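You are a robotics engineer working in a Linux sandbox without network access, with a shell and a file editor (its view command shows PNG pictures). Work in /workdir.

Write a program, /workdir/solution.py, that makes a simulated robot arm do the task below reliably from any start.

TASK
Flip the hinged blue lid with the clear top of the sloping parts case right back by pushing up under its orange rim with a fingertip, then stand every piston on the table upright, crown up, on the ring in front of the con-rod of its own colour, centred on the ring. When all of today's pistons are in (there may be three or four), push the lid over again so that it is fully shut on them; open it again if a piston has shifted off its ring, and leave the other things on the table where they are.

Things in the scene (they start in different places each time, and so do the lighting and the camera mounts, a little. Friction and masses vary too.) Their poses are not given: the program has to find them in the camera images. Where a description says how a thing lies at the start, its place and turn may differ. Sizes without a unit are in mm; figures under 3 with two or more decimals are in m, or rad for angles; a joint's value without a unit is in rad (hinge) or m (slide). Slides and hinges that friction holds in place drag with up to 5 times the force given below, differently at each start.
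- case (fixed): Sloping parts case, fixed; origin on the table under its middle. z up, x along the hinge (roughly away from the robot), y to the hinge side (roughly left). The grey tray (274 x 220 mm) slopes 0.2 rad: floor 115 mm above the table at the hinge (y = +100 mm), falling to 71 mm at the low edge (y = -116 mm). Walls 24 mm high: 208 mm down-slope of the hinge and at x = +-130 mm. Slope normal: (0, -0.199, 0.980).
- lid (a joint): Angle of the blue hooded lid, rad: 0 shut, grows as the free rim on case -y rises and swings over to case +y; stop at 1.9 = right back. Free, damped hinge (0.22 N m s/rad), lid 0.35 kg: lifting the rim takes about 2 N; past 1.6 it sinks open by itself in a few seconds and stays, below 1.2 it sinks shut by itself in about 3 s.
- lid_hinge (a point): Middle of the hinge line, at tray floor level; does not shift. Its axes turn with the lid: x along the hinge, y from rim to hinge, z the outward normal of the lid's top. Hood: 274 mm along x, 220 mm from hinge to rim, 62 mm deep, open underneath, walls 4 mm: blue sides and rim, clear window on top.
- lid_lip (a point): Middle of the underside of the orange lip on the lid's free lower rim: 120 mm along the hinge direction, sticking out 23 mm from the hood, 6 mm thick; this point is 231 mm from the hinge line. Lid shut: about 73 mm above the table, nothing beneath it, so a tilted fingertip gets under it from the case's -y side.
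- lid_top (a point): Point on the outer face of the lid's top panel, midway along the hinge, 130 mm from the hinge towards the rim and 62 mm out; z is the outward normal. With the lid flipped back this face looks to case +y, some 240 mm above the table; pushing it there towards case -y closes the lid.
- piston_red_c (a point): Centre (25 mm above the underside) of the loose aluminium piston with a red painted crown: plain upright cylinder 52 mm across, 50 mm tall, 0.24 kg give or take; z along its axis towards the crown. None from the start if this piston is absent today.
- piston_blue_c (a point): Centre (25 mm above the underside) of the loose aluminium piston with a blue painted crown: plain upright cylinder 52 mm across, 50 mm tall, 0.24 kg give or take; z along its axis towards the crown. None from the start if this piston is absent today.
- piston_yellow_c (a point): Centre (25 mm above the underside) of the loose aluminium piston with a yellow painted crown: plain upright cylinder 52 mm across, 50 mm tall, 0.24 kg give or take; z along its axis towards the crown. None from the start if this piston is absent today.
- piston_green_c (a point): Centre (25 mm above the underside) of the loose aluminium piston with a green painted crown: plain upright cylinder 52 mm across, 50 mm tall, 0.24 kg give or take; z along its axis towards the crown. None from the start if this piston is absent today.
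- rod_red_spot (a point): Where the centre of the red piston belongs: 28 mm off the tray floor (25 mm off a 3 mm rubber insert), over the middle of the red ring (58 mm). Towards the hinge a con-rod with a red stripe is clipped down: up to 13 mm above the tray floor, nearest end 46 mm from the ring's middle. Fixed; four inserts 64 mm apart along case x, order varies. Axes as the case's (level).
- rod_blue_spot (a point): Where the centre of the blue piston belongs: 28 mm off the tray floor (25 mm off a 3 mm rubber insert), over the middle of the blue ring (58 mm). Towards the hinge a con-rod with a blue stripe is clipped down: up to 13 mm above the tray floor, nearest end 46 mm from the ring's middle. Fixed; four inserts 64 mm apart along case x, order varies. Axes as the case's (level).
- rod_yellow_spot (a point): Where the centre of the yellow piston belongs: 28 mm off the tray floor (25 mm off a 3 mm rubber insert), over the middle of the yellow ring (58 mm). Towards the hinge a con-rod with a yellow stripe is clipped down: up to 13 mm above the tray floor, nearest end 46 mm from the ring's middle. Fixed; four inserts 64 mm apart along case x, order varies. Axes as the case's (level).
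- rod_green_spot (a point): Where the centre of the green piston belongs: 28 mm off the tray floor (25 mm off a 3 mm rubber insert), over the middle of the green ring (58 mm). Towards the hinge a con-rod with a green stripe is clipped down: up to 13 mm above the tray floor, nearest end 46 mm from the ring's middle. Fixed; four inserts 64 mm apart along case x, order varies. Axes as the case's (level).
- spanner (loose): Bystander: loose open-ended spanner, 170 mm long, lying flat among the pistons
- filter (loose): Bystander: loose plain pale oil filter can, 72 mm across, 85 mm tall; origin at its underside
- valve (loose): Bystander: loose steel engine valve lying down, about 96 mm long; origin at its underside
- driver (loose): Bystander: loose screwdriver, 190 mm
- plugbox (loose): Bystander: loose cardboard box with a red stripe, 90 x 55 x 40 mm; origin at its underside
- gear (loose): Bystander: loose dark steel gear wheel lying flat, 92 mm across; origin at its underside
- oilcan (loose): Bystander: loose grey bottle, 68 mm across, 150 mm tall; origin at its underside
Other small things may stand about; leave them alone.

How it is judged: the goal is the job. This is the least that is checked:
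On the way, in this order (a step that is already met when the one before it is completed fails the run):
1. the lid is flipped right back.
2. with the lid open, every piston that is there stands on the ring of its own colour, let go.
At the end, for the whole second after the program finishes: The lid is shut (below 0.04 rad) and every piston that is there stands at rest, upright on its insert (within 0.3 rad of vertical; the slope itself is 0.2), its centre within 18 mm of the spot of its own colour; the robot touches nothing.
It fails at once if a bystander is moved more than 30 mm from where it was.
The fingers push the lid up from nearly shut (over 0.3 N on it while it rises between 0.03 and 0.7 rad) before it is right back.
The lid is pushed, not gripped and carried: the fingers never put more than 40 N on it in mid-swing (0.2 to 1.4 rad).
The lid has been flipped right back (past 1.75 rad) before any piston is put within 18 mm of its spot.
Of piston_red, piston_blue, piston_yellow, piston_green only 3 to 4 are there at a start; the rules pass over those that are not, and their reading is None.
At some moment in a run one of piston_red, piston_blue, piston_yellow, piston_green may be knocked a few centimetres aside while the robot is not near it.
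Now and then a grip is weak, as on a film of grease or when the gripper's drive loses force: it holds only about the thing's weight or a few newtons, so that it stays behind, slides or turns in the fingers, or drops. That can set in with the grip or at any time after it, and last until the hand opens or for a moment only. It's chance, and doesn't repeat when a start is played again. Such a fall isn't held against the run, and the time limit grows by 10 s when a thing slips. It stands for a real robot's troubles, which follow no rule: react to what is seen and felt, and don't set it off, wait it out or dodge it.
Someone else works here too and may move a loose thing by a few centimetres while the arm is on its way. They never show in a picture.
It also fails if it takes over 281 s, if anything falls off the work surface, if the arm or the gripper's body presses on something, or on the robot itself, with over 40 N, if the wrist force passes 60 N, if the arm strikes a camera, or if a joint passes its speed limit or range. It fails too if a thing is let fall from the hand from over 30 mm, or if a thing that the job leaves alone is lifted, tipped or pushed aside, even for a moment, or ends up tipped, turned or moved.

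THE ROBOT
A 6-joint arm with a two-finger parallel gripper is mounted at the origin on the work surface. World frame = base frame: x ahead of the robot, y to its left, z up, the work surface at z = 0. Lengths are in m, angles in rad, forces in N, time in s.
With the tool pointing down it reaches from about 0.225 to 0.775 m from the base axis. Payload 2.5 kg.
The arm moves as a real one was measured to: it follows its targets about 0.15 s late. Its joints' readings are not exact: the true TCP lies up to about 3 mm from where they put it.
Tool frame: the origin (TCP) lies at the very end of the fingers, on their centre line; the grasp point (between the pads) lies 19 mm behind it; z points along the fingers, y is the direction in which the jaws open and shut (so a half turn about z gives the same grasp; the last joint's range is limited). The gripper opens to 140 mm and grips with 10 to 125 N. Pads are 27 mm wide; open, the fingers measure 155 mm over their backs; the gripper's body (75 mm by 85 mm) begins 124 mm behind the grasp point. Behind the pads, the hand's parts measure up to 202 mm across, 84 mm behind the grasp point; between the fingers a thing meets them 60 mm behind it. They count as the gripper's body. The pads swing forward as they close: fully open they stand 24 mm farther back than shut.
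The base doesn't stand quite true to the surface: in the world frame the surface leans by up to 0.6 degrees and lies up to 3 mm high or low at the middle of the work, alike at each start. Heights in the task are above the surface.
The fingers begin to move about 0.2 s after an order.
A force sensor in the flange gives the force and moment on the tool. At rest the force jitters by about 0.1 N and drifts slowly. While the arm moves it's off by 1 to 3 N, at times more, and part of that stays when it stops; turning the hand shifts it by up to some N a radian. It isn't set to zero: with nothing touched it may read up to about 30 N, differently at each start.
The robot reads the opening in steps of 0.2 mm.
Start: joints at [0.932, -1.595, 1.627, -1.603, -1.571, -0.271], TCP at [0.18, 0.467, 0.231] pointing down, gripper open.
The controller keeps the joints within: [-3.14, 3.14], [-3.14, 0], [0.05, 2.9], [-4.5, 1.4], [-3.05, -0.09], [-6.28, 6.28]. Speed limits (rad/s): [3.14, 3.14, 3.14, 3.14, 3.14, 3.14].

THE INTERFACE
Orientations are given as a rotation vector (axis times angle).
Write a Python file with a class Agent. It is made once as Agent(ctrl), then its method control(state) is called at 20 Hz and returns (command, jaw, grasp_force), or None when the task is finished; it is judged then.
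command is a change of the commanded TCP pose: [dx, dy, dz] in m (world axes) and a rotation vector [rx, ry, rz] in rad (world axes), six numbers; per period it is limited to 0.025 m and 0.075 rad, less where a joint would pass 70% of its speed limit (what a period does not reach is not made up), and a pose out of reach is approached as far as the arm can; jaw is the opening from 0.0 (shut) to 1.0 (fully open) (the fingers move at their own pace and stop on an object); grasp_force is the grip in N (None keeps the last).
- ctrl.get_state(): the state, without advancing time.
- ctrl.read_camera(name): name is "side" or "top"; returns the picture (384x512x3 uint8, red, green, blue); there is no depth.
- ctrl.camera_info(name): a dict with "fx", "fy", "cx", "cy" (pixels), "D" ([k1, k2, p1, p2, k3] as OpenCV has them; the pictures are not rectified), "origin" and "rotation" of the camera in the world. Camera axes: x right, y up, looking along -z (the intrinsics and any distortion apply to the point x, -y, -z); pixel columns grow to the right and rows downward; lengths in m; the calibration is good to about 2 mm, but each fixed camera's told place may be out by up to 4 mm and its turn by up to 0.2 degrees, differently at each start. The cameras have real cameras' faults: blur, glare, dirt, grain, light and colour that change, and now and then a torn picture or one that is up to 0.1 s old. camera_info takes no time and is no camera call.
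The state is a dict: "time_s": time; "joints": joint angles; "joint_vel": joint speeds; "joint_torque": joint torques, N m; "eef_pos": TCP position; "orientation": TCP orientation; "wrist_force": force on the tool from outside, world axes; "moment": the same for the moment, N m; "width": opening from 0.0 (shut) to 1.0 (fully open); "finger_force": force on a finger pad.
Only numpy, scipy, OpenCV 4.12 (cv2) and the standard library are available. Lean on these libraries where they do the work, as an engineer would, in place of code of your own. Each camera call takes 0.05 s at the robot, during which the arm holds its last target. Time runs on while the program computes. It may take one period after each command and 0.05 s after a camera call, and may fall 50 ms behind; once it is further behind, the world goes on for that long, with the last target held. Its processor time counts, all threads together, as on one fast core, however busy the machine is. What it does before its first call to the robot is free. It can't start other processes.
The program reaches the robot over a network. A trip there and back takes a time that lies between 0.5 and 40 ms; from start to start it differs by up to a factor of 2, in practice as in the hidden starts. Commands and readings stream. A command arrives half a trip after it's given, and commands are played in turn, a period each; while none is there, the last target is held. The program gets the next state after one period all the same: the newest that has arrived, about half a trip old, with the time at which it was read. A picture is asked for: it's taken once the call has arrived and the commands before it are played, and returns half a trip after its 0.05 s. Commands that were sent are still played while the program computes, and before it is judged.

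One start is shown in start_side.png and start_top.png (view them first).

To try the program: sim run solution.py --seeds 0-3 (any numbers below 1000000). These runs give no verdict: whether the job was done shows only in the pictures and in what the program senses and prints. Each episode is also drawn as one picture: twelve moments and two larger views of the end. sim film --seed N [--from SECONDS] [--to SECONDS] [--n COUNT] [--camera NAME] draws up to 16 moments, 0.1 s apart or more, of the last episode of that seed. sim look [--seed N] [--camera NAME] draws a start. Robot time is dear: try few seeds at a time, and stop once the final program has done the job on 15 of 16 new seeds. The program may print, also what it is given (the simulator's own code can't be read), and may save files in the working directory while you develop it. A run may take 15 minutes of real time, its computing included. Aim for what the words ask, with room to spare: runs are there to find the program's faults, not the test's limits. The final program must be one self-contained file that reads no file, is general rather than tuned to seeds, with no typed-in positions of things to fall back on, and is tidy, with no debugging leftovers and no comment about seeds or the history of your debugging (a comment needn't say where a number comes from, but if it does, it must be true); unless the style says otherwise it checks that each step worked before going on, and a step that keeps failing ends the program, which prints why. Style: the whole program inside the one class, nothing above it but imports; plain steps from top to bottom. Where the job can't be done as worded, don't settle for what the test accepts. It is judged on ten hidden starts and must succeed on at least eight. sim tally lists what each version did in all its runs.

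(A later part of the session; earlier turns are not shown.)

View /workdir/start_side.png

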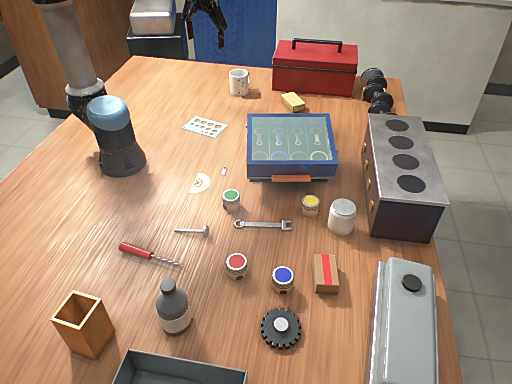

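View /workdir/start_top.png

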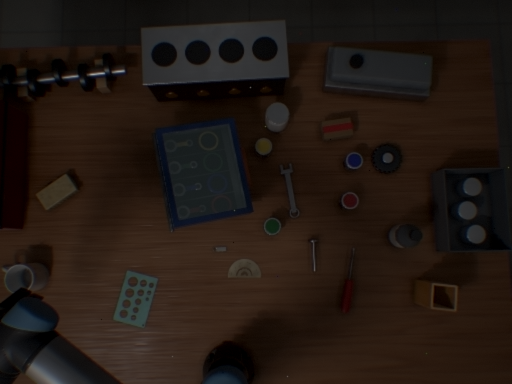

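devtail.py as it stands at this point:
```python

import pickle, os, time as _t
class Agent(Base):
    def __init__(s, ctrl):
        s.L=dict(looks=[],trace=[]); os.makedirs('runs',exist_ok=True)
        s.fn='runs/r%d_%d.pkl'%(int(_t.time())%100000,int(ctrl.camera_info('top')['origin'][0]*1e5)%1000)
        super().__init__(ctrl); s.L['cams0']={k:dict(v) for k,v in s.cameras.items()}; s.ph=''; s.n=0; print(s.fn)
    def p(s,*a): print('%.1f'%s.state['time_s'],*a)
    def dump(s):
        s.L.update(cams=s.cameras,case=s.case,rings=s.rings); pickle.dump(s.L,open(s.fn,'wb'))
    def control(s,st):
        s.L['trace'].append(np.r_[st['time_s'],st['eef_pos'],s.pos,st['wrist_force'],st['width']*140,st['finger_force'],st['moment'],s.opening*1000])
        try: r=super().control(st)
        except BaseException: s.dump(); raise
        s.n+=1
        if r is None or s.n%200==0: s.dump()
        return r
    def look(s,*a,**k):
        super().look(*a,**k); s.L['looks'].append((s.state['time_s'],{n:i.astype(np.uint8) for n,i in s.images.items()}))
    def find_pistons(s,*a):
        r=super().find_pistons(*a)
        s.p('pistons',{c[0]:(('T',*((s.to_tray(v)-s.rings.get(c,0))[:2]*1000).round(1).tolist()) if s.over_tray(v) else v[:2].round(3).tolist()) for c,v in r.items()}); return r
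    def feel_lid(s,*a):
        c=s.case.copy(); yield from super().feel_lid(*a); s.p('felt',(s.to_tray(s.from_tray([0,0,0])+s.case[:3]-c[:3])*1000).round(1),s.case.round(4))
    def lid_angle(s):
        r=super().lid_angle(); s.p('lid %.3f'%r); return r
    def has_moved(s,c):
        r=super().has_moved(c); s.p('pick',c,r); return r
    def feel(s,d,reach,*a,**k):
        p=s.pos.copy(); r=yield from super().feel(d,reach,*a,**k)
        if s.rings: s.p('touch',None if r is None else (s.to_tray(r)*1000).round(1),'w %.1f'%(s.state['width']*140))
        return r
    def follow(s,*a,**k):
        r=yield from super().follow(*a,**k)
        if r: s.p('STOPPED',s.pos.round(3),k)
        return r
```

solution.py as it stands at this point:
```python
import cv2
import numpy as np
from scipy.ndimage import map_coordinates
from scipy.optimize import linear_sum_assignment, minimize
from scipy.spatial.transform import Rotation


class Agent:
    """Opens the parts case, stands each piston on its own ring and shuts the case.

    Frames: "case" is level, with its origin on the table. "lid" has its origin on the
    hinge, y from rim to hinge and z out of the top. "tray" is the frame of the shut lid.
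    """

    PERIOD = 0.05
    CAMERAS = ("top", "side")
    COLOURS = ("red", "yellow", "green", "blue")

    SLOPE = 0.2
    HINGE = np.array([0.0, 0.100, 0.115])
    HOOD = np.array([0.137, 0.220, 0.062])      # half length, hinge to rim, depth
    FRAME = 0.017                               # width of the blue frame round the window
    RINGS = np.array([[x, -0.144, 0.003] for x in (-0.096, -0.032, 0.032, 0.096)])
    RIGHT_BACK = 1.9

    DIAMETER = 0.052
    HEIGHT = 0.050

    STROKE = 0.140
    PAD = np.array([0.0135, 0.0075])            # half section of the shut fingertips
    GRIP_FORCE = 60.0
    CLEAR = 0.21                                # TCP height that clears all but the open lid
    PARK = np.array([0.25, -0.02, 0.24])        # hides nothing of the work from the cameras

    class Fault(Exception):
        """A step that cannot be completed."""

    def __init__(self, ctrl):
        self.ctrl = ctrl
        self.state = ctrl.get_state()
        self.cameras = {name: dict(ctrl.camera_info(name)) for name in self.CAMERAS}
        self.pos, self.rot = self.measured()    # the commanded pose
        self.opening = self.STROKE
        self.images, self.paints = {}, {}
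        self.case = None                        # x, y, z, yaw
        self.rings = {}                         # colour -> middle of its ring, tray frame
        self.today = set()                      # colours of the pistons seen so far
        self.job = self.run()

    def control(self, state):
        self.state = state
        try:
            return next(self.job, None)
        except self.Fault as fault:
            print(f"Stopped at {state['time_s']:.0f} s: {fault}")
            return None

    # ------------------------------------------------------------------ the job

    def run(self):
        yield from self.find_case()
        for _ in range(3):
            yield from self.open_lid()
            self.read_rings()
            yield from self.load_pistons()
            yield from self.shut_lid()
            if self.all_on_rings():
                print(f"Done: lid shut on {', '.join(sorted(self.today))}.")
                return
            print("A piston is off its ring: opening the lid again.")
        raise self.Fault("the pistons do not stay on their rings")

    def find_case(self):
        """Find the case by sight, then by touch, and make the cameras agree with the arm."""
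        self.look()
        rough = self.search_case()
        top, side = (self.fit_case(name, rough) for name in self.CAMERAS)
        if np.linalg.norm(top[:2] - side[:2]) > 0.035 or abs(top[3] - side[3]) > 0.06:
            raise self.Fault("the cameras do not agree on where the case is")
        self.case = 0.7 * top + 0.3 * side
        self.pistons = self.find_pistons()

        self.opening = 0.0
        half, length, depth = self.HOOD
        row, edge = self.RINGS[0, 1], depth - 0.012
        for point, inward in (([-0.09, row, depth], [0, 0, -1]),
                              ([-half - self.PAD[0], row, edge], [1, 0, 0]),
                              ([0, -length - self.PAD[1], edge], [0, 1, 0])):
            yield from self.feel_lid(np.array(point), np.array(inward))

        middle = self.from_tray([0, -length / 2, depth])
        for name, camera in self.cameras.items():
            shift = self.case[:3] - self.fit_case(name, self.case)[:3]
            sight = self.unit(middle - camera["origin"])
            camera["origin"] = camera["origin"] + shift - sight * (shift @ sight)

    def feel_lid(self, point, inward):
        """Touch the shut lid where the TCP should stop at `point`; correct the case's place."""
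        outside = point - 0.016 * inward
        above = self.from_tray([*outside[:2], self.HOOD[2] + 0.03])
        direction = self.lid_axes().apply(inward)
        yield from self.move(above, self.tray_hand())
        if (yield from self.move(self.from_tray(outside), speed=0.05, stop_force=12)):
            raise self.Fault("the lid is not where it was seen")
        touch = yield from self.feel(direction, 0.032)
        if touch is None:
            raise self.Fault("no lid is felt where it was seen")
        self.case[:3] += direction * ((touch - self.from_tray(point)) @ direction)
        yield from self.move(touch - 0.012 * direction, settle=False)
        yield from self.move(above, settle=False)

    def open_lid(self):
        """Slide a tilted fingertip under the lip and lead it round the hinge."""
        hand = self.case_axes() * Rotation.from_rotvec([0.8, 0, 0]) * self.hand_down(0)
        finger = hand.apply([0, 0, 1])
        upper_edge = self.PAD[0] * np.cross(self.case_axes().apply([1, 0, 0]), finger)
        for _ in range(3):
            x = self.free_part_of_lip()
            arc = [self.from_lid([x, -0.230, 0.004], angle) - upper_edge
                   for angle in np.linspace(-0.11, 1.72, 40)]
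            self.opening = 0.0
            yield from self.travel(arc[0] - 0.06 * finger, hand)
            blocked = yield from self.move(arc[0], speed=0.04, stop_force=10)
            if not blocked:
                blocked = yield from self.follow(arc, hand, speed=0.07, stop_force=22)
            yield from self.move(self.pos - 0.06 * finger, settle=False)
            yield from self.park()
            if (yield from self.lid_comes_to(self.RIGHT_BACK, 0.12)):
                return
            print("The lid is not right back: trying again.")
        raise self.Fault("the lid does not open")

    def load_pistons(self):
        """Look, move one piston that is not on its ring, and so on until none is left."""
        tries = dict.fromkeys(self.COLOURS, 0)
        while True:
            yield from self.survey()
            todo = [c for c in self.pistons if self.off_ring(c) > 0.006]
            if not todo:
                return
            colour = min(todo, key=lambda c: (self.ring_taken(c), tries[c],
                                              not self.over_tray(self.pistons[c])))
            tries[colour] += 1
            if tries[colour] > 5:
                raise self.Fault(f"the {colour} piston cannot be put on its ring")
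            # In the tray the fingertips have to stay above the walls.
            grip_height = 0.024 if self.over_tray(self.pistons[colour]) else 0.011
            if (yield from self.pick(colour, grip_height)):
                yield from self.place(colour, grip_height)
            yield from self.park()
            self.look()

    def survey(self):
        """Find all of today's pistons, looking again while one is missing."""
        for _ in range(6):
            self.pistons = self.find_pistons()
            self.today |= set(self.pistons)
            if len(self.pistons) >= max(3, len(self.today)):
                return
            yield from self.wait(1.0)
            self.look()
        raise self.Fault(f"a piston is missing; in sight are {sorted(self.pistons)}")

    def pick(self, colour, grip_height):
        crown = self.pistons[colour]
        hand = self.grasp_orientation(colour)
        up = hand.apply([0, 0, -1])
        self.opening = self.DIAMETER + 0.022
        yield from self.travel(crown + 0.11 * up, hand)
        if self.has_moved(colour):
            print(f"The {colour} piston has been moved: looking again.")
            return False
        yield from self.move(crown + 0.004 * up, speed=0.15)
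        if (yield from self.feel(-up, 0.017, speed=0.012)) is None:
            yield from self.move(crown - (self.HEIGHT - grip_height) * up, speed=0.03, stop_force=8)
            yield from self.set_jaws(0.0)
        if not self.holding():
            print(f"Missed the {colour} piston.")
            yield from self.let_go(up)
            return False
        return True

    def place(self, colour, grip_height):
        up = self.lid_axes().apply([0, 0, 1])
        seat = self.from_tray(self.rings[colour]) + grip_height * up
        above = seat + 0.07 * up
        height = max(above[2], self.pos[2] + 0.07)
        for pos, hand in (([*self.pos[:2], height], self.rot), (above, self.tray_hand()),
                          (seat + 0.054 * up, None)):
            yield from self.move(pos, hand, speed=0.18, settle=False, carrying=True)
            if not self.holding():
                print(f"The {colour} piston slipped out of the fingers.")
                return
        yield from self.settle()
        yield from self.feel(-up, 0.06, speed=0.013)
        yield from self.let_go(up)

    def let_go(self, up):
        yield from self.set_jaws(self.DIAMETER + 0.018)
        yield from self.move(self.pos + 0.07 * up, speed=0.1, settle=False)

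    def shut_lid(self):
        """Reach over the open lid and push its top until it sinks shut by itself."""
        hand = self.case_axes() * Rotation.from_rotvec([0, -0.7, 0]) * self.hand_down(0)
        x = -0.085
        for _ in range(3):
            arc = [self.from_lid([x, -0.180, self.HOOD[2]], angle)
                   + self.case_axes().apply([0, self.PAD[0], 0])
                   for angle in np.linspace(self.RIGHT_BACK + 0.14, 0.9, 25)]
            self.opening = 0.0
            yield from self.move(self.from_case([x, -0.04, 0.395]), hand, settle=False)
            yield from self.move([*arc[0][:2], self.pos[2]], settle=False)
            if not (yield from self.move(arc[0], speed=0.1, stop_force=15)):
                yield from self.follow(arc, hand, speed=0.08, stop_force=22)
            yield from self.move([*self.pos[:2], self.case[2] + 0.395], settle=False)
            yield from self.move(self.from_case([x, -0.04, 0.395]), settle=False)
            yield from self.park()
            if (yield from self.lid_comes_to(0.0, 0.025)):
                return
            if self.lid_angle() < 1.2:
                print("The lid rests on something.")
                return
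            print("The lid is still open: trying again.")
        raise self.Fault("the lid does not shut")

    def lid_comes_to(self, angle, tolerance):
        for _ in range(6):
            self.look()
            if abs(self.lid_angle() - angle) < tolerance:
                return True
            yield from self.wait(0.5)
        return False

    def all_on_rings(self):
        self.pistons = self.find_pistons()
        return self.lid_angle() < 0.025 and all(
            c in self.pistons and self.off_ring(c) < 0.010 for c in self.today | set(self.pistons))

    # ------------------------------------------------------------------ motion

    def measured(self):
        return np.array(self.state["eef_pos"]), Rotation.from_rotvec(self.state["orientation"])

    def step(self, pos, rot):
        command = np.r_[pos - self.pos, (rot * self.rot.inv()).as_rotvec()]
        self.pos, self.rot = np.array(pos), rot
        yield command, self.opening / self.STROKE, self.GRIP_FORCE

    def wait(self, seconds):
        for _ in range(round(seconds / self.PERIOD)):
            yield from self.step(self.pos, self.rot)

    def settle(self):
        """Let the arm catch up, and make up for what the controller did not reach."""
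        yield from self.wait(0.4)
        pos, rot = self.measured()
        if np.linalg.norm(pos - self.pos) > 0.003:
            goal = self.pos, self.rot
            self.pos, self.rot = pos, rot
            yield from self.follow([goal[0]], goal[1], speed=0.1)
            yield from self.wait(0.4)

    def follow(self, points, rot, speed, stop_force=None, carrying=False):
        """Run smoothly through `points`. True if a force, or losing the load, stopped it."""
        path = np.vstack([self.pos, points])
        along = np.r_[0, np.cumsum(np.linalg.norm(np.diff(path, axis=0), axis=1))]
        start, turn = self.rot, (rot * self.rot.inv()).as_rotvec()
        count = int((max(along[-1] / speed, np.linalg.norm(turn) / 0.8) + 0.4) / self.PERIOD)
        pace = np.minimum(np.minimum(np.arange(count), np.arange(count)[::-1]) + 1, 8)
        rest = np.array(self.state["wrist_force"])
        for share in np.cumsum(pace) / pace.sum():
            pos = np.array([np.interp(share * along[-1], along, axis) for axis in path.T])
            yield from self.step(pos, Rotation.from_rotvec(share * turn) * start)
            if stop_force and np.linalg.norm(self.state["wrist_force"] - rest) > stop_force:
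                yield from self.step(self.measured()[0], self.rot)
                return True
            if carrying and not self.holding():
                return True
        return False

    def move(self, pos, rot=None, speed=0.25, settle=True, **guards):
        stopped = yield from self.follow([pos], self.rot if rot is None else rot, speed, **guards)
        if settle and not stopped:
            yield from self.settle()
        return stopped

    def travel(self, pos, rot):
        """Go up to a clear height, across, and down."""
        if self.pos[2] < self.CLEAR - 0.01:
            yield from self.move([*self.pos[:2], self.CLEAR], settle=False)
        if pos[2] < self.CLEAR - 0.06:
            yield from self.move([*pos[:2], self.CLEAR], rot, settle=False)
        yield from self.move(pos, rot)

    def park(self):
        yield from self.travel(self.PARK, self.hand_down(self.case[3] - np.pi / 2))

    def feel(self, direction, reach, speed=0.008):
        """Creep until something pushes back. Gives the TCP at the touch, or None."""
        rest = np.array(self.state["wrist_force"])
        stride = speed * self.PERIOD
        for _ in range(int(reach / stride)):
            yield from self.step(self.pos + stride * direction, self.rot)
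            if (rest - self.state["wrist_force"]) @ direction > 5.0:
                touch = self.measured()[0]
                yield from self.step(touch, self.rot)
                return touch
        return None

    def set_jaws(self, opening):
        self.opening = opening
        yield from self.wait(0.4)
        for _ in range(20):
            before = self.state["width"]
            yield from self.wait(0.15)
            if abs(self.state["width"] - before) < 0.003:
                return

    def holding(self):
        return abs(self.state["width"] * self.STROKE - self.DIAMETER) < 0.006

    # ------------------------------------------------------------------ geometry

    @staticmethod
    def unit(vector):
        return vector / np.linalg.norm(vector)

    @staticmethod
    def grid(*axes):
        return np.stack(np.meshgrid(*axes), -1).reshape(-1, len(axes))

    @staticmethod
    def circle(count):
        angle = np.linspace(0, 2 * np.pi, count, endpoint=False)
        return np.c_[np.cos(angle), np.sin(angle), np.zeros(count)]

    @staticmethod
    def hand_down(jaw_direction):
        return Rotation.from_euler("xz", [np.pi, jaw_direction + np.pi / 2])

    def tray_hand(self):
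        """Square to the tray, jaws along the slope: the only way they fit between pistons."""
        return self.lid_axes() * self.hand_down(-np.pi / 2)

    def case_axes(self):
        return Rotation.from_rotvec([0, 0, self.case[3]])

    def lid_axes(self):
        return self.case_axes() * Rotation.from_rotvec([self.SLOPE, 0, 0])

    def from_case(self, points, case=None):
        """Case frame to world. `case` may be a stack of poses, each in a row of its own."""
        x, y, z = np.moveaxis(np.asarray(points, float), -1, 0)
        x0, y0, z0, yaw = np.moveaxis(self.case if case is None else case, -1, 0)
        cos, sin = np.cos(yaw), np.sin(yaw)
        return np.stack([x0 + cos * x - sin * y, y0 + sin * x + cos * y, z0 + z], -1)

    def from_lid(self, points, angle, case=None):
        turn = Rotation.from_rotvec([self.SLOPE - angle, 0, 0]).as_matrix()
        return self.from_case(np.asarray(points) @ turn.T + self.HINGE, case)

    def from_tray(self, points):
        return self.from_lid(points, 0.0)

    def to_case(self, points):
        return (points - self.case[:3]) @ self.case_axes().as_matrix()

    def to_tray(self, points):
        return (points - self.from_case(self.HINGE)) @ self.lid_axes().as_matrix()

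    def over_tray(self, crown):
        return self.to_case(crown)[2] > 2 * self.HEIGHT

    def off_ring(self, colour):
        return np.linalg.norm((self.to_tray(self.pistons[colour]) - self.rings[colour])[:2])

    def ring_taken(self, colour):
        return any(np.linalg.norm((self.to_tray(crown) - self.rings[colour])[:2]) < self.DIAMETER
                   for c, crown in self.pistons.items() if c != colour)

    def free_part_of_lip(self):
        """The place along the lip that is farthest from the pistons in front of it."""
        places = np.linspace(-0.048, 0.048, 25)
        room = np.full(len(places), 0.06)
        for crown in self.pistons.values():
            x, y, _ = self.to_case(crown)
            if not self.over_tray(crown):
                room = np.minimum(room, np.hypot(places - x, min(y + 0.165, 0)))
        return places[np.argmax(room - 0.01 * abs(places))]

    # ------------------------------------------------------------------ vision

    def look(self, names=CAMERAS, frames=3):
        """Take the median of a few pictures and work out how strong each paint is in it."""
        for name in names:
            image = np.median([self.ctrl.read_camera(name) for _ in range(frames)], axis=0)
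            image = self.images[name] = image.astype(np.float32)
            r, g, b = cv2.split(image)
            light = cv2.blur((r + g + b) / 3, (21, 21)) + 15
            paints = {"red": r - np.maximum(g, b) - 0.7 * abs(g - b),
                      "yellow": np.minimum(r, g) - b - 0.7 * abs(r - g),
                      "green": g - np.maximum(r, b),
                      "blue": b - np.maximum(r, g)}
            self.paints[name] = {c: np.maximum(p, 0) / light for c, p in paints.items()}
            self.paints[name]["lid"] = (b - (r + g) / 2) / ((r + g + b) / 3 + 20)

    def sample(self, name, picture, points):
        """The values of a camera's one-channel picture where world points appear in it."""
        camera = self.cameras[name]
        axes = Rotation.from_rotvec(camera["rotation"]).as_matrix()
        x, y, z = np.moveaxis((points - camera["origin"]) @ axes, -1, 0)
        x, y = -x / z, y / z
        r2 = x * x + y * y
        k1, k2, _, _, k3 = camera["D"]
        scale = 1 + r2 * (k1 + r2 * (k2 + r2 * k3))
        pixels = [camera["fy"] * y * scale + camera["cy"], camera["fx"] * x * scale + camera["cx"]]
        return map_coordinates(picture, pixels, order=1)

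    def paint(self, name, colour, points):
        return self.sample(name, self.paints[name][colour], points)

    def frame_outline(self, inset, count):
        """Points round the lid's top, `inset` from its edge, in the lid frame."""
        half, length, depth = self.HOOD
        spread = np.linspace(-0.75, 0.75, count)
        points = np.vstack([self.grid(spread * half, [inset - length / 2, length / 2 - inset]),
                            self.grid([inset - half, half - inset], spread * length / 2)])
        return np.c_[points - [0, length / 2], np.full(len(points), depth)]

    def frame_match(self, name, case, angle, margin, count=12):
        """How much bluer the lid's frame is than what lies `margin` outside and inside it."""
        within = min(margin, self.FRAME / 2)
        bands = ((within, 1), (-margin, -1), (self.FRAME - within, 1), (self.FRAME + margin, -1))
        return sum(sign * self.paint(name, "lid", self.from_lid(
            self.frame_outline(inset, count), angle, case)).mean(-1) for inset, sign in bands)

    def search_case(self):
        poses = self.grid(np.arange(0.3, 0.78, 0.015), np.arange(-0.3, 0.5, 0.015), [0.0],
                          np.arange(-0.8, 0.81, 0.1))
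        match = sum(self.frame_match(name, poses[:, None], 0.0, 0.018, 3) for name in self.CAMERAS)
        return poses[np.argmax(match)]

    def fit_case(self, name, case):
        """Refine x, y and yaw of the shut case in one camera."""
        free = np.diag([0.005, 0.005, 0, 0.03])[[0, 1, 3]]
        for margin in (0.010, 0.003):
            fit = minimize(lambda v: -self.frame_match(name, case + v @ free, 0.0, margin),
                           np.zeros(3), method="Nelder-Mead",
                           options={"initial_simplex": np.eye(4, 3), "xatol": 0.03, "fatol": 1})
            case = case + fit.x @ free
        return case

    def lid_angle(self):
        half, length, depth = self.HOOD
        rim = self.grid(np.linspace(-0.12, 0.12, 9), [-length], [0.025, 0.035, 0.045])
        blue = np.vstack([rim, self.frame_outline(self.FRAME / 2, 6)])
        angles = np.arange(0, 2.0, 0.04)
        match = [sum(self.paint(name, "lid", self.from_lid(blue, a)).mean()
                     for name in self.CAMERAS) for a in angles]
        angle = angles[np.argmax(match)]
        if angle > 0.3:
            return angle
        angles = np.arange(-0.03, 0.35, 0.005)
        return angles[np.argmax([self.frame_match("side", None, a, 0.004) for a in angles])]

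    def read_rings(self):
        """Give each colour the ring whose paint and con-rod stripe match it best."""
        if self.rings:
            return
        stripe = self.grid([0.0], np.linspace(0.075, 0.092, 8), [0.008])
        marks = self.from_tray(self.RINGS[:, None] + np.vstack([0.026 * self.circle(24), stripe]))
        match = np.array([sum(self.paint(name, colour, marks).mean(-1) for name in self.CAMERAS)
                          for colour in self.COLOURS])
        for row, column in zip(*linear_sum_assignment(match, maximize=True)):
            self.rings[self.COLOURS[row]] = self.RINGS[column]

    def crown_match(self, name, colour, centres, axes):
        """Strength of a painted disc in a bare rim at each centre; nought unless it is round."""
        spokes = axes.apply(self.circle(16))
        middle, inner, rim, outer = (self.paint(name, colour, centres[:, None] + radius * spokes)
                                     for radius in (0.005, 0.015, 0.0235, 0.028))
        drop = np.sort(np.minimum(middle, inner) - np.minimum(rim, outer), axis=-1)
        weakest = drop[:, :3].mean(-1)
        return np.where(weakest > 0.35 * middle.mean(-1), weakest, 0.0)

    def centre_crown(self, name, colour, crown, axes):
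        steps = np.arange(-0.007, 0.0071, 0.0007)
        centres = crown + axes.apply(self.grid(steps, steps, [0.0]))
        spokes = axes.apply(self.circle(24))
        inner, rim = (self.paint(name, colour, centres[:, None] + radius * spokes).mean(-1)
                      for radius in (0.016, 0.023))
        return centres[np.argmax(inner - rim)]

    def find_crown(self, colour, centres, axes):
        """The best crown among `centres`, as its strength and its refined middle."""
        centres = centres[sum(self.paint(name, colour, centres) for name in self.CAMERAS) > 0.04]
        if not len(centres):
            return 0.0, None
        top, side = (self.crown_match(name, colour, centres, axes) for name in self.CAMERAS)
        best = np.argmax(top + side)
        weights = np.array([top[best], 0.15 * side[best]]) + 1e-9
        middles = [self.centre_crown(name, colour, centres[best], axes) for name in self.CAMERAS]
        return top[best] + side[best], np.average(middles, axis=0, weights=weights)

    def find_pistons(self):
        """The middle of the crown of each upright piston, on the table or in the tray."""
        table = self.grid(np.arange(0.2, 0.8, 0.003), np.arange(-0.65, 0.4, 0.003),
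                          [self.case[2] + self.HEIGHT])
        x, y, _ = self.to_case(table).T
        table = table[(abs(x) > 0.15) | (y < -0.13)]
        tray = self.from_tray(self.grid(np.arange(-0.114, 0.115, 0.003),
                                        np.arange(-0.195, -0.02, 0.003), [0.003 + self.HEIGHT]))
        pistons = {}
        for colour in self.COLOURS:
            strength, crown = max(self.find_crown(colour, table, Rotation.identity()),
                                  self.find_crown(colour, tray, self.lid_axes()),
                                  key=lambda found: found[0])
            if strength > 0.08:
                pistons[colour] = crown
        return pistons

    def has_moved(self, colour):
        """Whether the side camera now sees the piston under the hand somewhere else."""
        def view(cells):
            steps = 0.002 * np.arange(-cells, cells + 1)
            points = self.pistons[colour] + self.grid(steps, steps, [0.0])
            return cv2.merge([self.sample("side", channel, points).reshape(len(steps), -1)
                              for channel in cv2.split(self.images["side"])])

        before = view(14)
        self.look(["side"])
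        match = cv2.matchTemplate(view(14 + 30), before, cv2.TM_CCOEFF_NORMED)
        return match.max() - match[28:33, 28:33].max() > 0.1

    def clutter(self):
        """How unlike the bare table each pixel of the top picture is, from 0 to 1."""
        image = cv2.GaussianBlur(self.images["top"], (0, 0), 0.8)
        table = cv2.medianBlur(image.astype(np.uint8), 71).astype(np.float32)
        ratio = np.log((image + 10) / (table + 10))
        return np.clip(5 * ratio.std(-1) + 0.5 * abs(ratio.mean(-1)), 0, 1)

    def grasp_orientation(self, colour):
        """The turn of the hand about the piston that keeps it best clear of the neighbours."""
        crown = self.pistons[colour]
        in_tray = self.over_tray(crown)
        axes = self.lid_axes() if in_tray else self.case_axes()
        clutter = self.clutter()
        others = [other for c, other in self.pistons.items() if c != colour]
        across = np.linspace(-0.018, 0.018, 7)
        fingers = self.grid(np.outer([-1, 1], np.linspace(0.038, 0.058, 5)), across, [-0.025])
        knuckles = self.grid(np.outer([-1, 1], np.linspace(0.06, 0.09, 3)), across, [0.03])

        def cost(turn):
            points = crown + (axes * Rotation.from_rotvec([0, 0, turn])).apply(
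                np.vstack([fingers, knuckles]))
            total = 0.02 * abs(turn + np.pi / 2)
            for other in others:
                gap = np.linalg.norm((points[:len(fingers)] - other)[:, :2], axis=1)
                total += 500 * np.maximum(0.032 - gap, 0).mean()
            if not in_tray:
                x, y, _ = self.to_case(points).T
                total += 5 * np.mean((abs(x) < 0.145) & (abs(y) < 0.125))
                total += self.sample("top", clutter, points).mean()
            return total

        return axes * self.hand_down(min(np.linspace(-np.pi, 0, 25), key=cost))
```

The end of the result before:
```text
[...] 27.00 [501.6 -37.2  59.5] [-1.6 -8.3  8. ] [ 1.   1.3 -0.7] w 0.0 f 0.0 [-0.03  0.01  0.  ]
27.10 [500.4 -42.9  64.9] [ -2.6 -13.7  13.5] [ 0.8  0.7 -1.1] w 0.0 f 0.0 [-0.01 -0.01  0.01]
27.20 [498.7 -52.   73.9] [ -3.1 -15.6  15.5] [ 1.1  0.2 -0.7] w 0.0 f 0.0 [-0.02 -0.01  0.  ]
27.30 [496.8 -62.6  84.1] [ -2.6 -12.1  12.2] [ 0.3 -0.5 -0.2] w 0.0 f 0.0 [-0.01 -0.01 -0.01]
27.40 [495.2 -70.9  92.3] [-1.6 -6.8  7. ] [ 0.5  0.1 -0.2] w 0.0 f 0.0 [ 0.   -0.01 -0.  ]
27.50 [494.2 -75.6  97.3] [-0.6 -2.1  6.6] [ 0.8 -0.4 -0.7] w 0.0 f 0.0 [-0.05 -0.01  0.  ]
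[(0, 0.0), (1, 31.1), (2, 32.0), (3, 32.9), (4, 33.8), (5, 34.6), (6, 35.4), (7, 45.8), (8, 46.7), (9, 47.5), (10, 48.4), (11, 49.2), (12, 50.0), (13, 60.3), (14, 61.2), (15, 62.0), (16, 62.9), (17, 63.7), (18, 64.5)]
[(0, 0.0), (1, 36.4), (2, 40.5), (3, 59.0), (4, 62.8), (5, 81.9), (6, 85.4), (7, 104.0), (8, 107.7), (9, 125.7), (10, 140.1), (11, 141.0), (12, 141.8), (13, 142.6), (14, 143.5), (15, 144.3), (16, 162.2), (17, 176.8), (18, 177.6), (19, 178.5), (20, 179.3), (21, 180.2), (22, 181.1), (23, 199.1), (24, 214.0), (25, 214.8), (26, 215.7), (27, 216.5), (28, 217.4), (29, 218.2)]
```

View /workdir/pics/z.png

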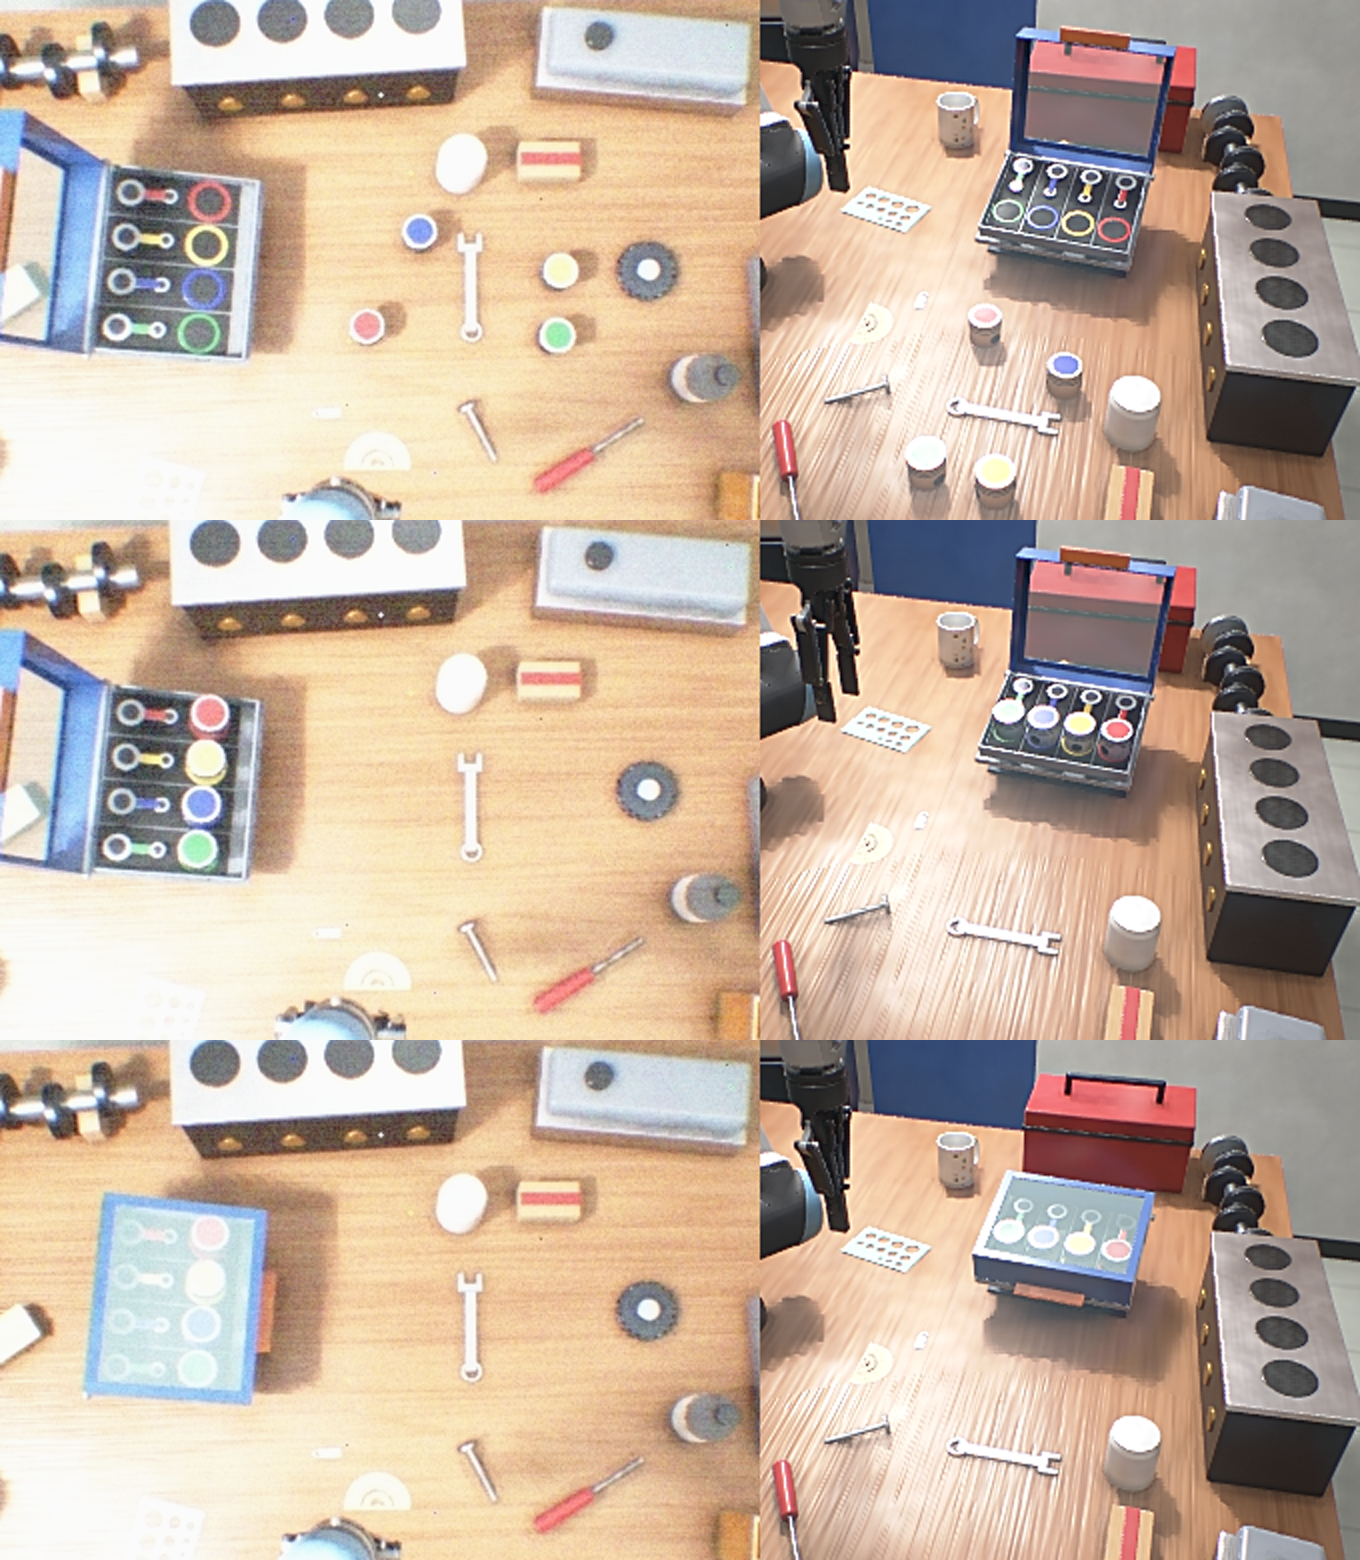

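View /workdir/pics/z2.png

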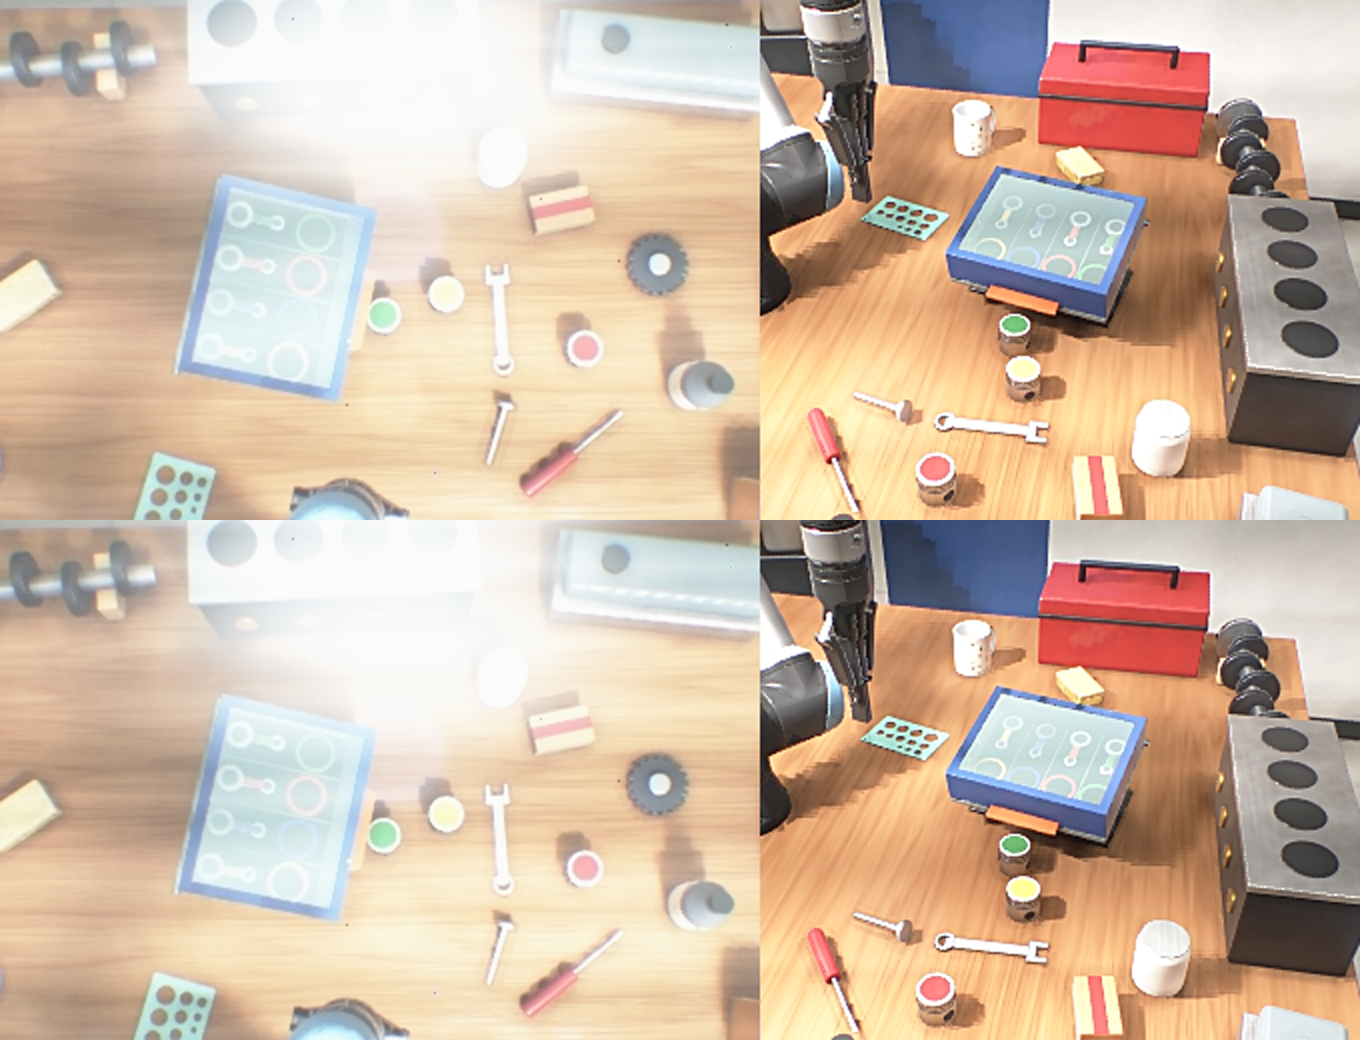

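```bash
cd /workdir; cat > edlib.py <<'E'
class Ed:
    def __init__(s): s.s=open('solution.py').read()
    def between(s,a,b,new):
        i=s.s.index(a); j=s.s.index(b,i) if b else len(s.s); s.s=s.s[:i]+new+s.s[j:]
    def rep(s,a,b):
        assert a in s.s,a
        s.s=s.s.replace(a,b)
    def save(s): open('solution.py','w').write(s.s)
E
cat > ed2.py <<'E'
from edlib import Ed
e=Ed()
e.rep('''        self.today = set() ''','''        self.pistons = {}                       # colour -> middle of its crown, as last seen
        self.shut_front = None                  # how the shut lid looks from the side
        self.today = set() ''')
e.between("    def run(self):","    def find_case",'''    def run(self):
        yield from self.find_case()
        for attempt in range(3):
            yield from self.open_lid()
            self.read_rings()
            yield from self.load_pistons()
            if not (yield from self.shut_lid()):
                print("The lid rests on something: opening it again.")
                continue
            shifted, unseen = yield from self.check_through_window()
            if shifted or (unseen and attempt == 0):
                print(f"Not seen on its ring: {shifted + unseen}. Opening the lid again.")
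                continue
            print(f"Done: the lid is shut on {sorted(self.today)}.")
            if unseen:
                print(f"Checked with the lid open, but not visible through it: {unseen}.")
            return
        raise self.Fault("the lid cannot be shut with every piston on its ring")

''')
e.rep('''        self.pistons = self.find_pistons()

        self.opening = 0.0''','''        self.pistons = self.find_pistons()
        self.today = set(self.pistons)

        self.opening = 0.0''')
e.rep('''sight * (shift @ sight)
''','''sight * (shift @ sight)
        self.shut_front = self.lid_front(0.0)
''')
e.between("            yield from self.travel(arc[0] - 0.06 * finger, hand)","    def load_pistons",'''            yield from self.travel(arc[0] - 0.06 * finger, hand)
            yield from self.move(arc[0] - 0.034 * finger, speed=0.1)
            if (yield from self.feel(finger, 0.034)) is None:
                yield from self.follow(arc, hand, speed=0.08, stop_force=20)
            yield from self.move(self.pos - 0.06 * finger, settle=False)
            yield from self.park()
            if (yield from self.lid_comes_to(lambda angle: angle > 1.78)):
                return
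            print("The lid is not right back: trying again.")
            self.pistons = self.find_pistons()
        raise self.Fault("the lid does not open")

''')
e.rep("if tries[colour] > 5:","if tries[colour] > 6:")
e.rep("> 0.006]","> 0.007]")
e.between("        if (yield from self.feel(-up, 0.017","    def let_go(self",'''        if (yield from self.feel(-up, 0.017)) is None:
            yield from self.move(grip, speed=0.03, stop_force=8)
            yield from self.set_jaws(0.0)
        if not self.holding():
            print(f"Missed the {colour} piston.")
            yield from self.let_go(up)
            return False

        lifted = grip + 0.06 * up
        lifted[2] = max(lifted[2], self.seat(colour, grip_height + self.HOVER)[2])
        yield from self.move(lifted, speed=0.15, settle=False, unless=self.slipping)
        if not self.slipping():
            return True
        print(f"The {colour} piston slips: taking a new grip.")
        yield from self.wait(0.2)
        if self.holding():
            # It may have slid most of the way out of the fingers.
            if (self.pos - grip) @ up > 0.04:
                yield from self.move(grip + 0.04 * up, speed=0.15)
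            yield from self.feel(-up, (self.pos - grip) @ up)
            yield from self.let_go(up)
        return False

    def place(self, colour, grip_height):
        """Bring the piston in from the front of its ring and lower it until it touches."""
        up_slope, up = self.lid_axes().apply([[0, 1, 0], [0, 0, 1]])
        above = self.seat(colour, grip_height + self.HOVER)
        front = above - 0.06 * up_slope
        if self.over_tray(self.pistons[colour]):
            front = above
        for pos in ([*front[:2], self.pos[2]], above):
            yield from self.move(pos, self.tray_hand(), speed=0.2, settle=False,
                                 unless=lambda: not self.holding())
            if not self.holding():
                print(f"The {colour} piston has slipped out of the fingers.")
                return
        yield from self.settle()
        yield from self.feel(-up, self.HOVER + 0.006)
        yield from self.let_go(up)

''')
e.rep("        self.opening = self.DIAMETER + 0.022\n","        grip = crown - (self.HEIGHT - grip_height) * up\n        self.opening = self.DIAMETER + 0.022\n")
e.rep("    CLEAR = 0.21 ","    HOVER = 0.056                               # a carried piston above its ring: clears the others\n    CLEAR = 0.21 ")
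e.between("            if (yield from self.lid_comes_to(0.0, 0.025)):","    # ------------------------------------------------------------------ motion",'''            if (yield from self.lid_comes_to(lambda angle: angle < 0.02)):
                return True
            if self.lid_angle() < 1.2:
                return False
            print("The lid is still open: trying again.")
        raise self.Fault("the lid cannot be pushed over")

    def lid_comes_to(self, wanted):
        """Watch the lid for a few seconds, since it sinks slowly."""
        for _ in range(5):
            self.look()
            if wanted(self.lid_angle()):
                return True
            yield from self.wait(0.4)
        return False

    def check_through_window(self):
        """The colours of the pistons that are off their rings, and of those not made out."""
        for _ in range(4):
            self.remove_window_tint()
            self.pistons = self.find_pistons(faintest=0.03)
            shifted = [c for c in self.today & set(self.pistons) if self.off_ring(c) > 0.010]
            unseen = sorted(self.today - set(self.pistons))
            if not shifted and not unseen:
                break
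            yield from self.wait(0.3)
            self.look(frames=5)
        return shifted, unseen

''')
e.rep("stop_force=None, carrying=False):","stop_force=None, unless=None):")
e.rep('True if a force, or losing the load, stopped it.','True if a force, or `unless()`, cut it short.')
e.rep('''            if stop_force and np.linalg.norm(self.state["wrist_force"] - rest) > stop_force:
                yield from self.step(self.measured()[0], self.rot)
                return True
            if carrying and not self.holding():
                return True
''','''            pushed = stop_force and np.linalg.norm(self.state["wrist_force"] - rest) > stop_force
            if pushed or (unless and unless()):
                yield from self.halt()
                return True
''')
e.rep('''    def settle(self):''','''    def halt(self):
        """Draw the target back towards where the arm, which lags behind it, is now."""
        back = self.measured()[0] - self.pos
        yield from self.step(self.pos + back / max(1, np.linalg.norm(back) / 0.015), self.rot)

    def settle(self):''')
e.rep("yield from self.step(touch, self.rot)","yield from self.halt()")
e.rep("speed=0.008):","speed=0.011):").rep if 0 else e.rep("speed=0.008):","speed=0.011):")
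e.rep("@ direction > 5.0","@ direction > 4.0")
e.rep("self.feel(direction, 0.032)","self.feel(direction, 0.032, speed=0.009)")
e.rep('''self.DIAMETER) < 0.006
''','''self.DIAMETER) < 0.006

    def slipping(self):
        return not self.holding() or self.state["finger_force"] < 0.4 * self.GRIP_FORCE
''')
e.rep('''    def over_tray(self''','''    def seat(self, colour, height):
        return self.from_tray(self.rings[colour] + [0, 0, height])

    def over_tray(self''')
e.between('        """Take the median of a few','    def sample(','''        """Take the median of a few pictures, against grain and torn frames."""
        for name in names:
            image = np.median([self.ctrl.read_camera(name) for _ in range(frames)], axis=0)
            self.images[name] = image.astype(np.float32)
            self.paints[name] = self.split_paints(self.images[name])

    @staticmethod
    def split_paints(image):
        """How strong each paint is at each pixel. Wood, between red and yellow, is neither."""
        r, g, b = cv2.split(image)
        light = cv2.blur((r + g + b) / 3, (21, 21)) + 15
        paints = {"red": r - np.maximum(g, b) - 0.7 * abs(g - b),
                  "yellow": np.minimum(r, g) - b - 0.7 * abs(r - g),
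                  "green": g - np.maximum(r, b),
                  "blue": b - np.maximum(r, g)}
        paints = {colour: np.maximum(paint, 0) / light for colour, paint in paints.items()}
        return {**paints, "lid": (b - (r + g) / 2) / ((r + g + b) / 3 + 20)}

    def remove_window_tint(self):
        window = self.from_tray(self.grid(np.linspace(-0.11, 0.11, 20),
                                          np.linspace(-0.11, -0.03, 8), [self.HOOD[2]]))
        for name, image in self.images.items():
            tint = np.median(self.colours_at(name, window), axis=0)
            self.paints[name] = self.split_paints(image - (tint - tint.mean()))

''')
e.rep('''    def frame_outline(''','''    def colours_at(self, name, points):
        return np.stack([self.sample(name, channel, points)
                         for channel in cv2.split(self.images[name])], -1)

    def frame_outline(''')
e.between("        angles = np.arange(-0.03, 0.35","    def read_rings",'''        angles = np.arange(-0.02, 0.35, 0.005)
        return angles[np.argmax([self.lid_front(a) @ self.shut_front for a in angles])]

    def lid_front(self, angle):
        """The side camera's view of the lid's rim and lip, as a vector to correlate."""
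        half, length, depth = self.HOOD
        points = np.vstack([
            self.grid(np.linspace(-half, half, 30), [-length], np.linspace(0.012, depth, 12)),
            self.grid(np.linspace(-half, half, 30), np.linspace(-length, -0.196, 8), [depth]),
            self.grid(np.linspace(-0.06, 0.06, 30), np.linspace(-0.25, -length, 10), [0.01])])
        colours = self.colours_at("side", self.from_lid(points, angle))
        return self.unit(np.ravel(colours - colours.mean(0)))

''')
e.rep('''        weights = np.array([top[best], 0.15 * side[best]]) + 1e-9
''','''        # The side camera looks along y, so it says little about y.
        weights = np.array([top[best] * np.ones(3), side[best] * np.array([0.4, 0.2, 0.2])]) + 1e-9
''')
e.rep("def find_pistons(self):","def find_pistons(self, faintest=0.08):")
e.rep("if strength > 0.08:","if strength > faintest:")
e.rep("for name in self.CAMERAS) > 0.04]","for name in self.CAMERAS) > 0.03]")
e.between("            return cv2.merge([self.sample","        before = view(14)",'''            return self.colours_at("side", points).reshape(len(steps), len(steps), 3)

''')
e.save()
E
python3 ed2.py; sed -i 's/def find_pistons(s,\*a)/def find_pistons(s,*a,**k)/; s/super().find_pistons(\*a)/super().find_pistons(*a,**k)/; s/if s.rings: s.p/if s.rings and r is not None: s.p/' devtail.py
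cat > off.py <<'E'
import pickle,sys,glob,numpy as np,cv2
from solution import Agent
def mk(L):
    a=Agent.__new__(Agent); a.cameras=L['cams']; a.case=L['case']; a.rings=L['rings']; a.images={}; a.paints={}; return a
def setim(a,ims):
    for n,i in ims.items(): a.images[n]=i.astype(np.float32); a.paints[n]=a.split_paints(a.images[n])
if __name__=='__main__':
  for f in sys.argv[1:] or sorted(glob.glob('runs/*')):
    L=pickle.load(open(f,'rb')); a=mk(L); setim(a,L['looks'][0][1]); a.shut_front=a.lid_front(0); print(f)
    fc=a.find_crown; log=[]
    def w(c,ce,ax):
        r=fc(c,ce,ax); log.append(r[0]); return r
    a.find_crown=w
    for i,(t,ims) in enumerate(L['looks']):
        if i not in(0,1,len(L['looks'])-2,len(L['looks'])-1): continue
        setim(a,ims); ang=a.lid_angle(); log.clear()
        if i>1 and ang<.3: a.remove_window_tint()
        p=a.find_pistons(.03)
        print('  %.0f lid %.3f'%(t,ang),np.round(log,2).reshape(4,2).tolist(),{c[0]:round(a.off_ring(c)*1000,1) for c in p if a.over_tray(p[c]) and a.rings})
E
python3 off.py
```

```text
runs/r15806_284.pkl
  0 lid 0.000 [[0.7200000286102295, 0.0], [0.36000001430511475, 0.0], [0.5899999737739563, 0.0], [0.0, 0.0]] {}
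  31 lid 0.000 [[0.6100000143051147, 0.0], [0.3100000023841858, 0.0], [0.5299999713897705, 0.0], [0.0, 0.0]] {}
  64 lid 0.000 [[0.6200000047683716, 0.0], [0.36000001430511475, 0.0], [0.4699999988079071, 0.0], [0.0, 0.0]] {}
  65 lid 0.000 [[0.6399999856948853, 0.0], [0.41999998688697815, 0.0], [0.4399999976158142, 0.0], [0.0, 0.0]] {}
runs/r15806_389.pkl
  0 lid 0.000 [[0.25999999046325684, 0.0], [0.23999999463558197, 0.0], [0.17000000178813934, 0.0], [0.4699999988079071, 0.0]] {}
  36 lid 1.880 [[0.20000000298023224, 0.0], [0.18000000715255737, 0.0], [0.1599999964237213, 0.0], [0.49000000953674316, 0.029999999329447746]] {}
Traceback (most recent call last):
  File "/workdir/off.py", line 19, in <module>
    print('  %.0f lid %.3f'%(t,ang),np.round(log,2).reshape(4,2).tolist(),{c[0]:round(a.off_ring(c)*1000,1) for c in p if a.over_tray(p[c]) and a.rings})
                                                                                      ~~~~~~~~~~^^^
  File "/workdir/solution.py", line 422, in off_ring
    return np.linalg.norm((self.to_tray(self.pistons[colour]) - self.rings[colour])[:2])
                                        ^^^^^^^^^^^^
AttributeError: 'Agent' object has no attribute 'pistons'
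```

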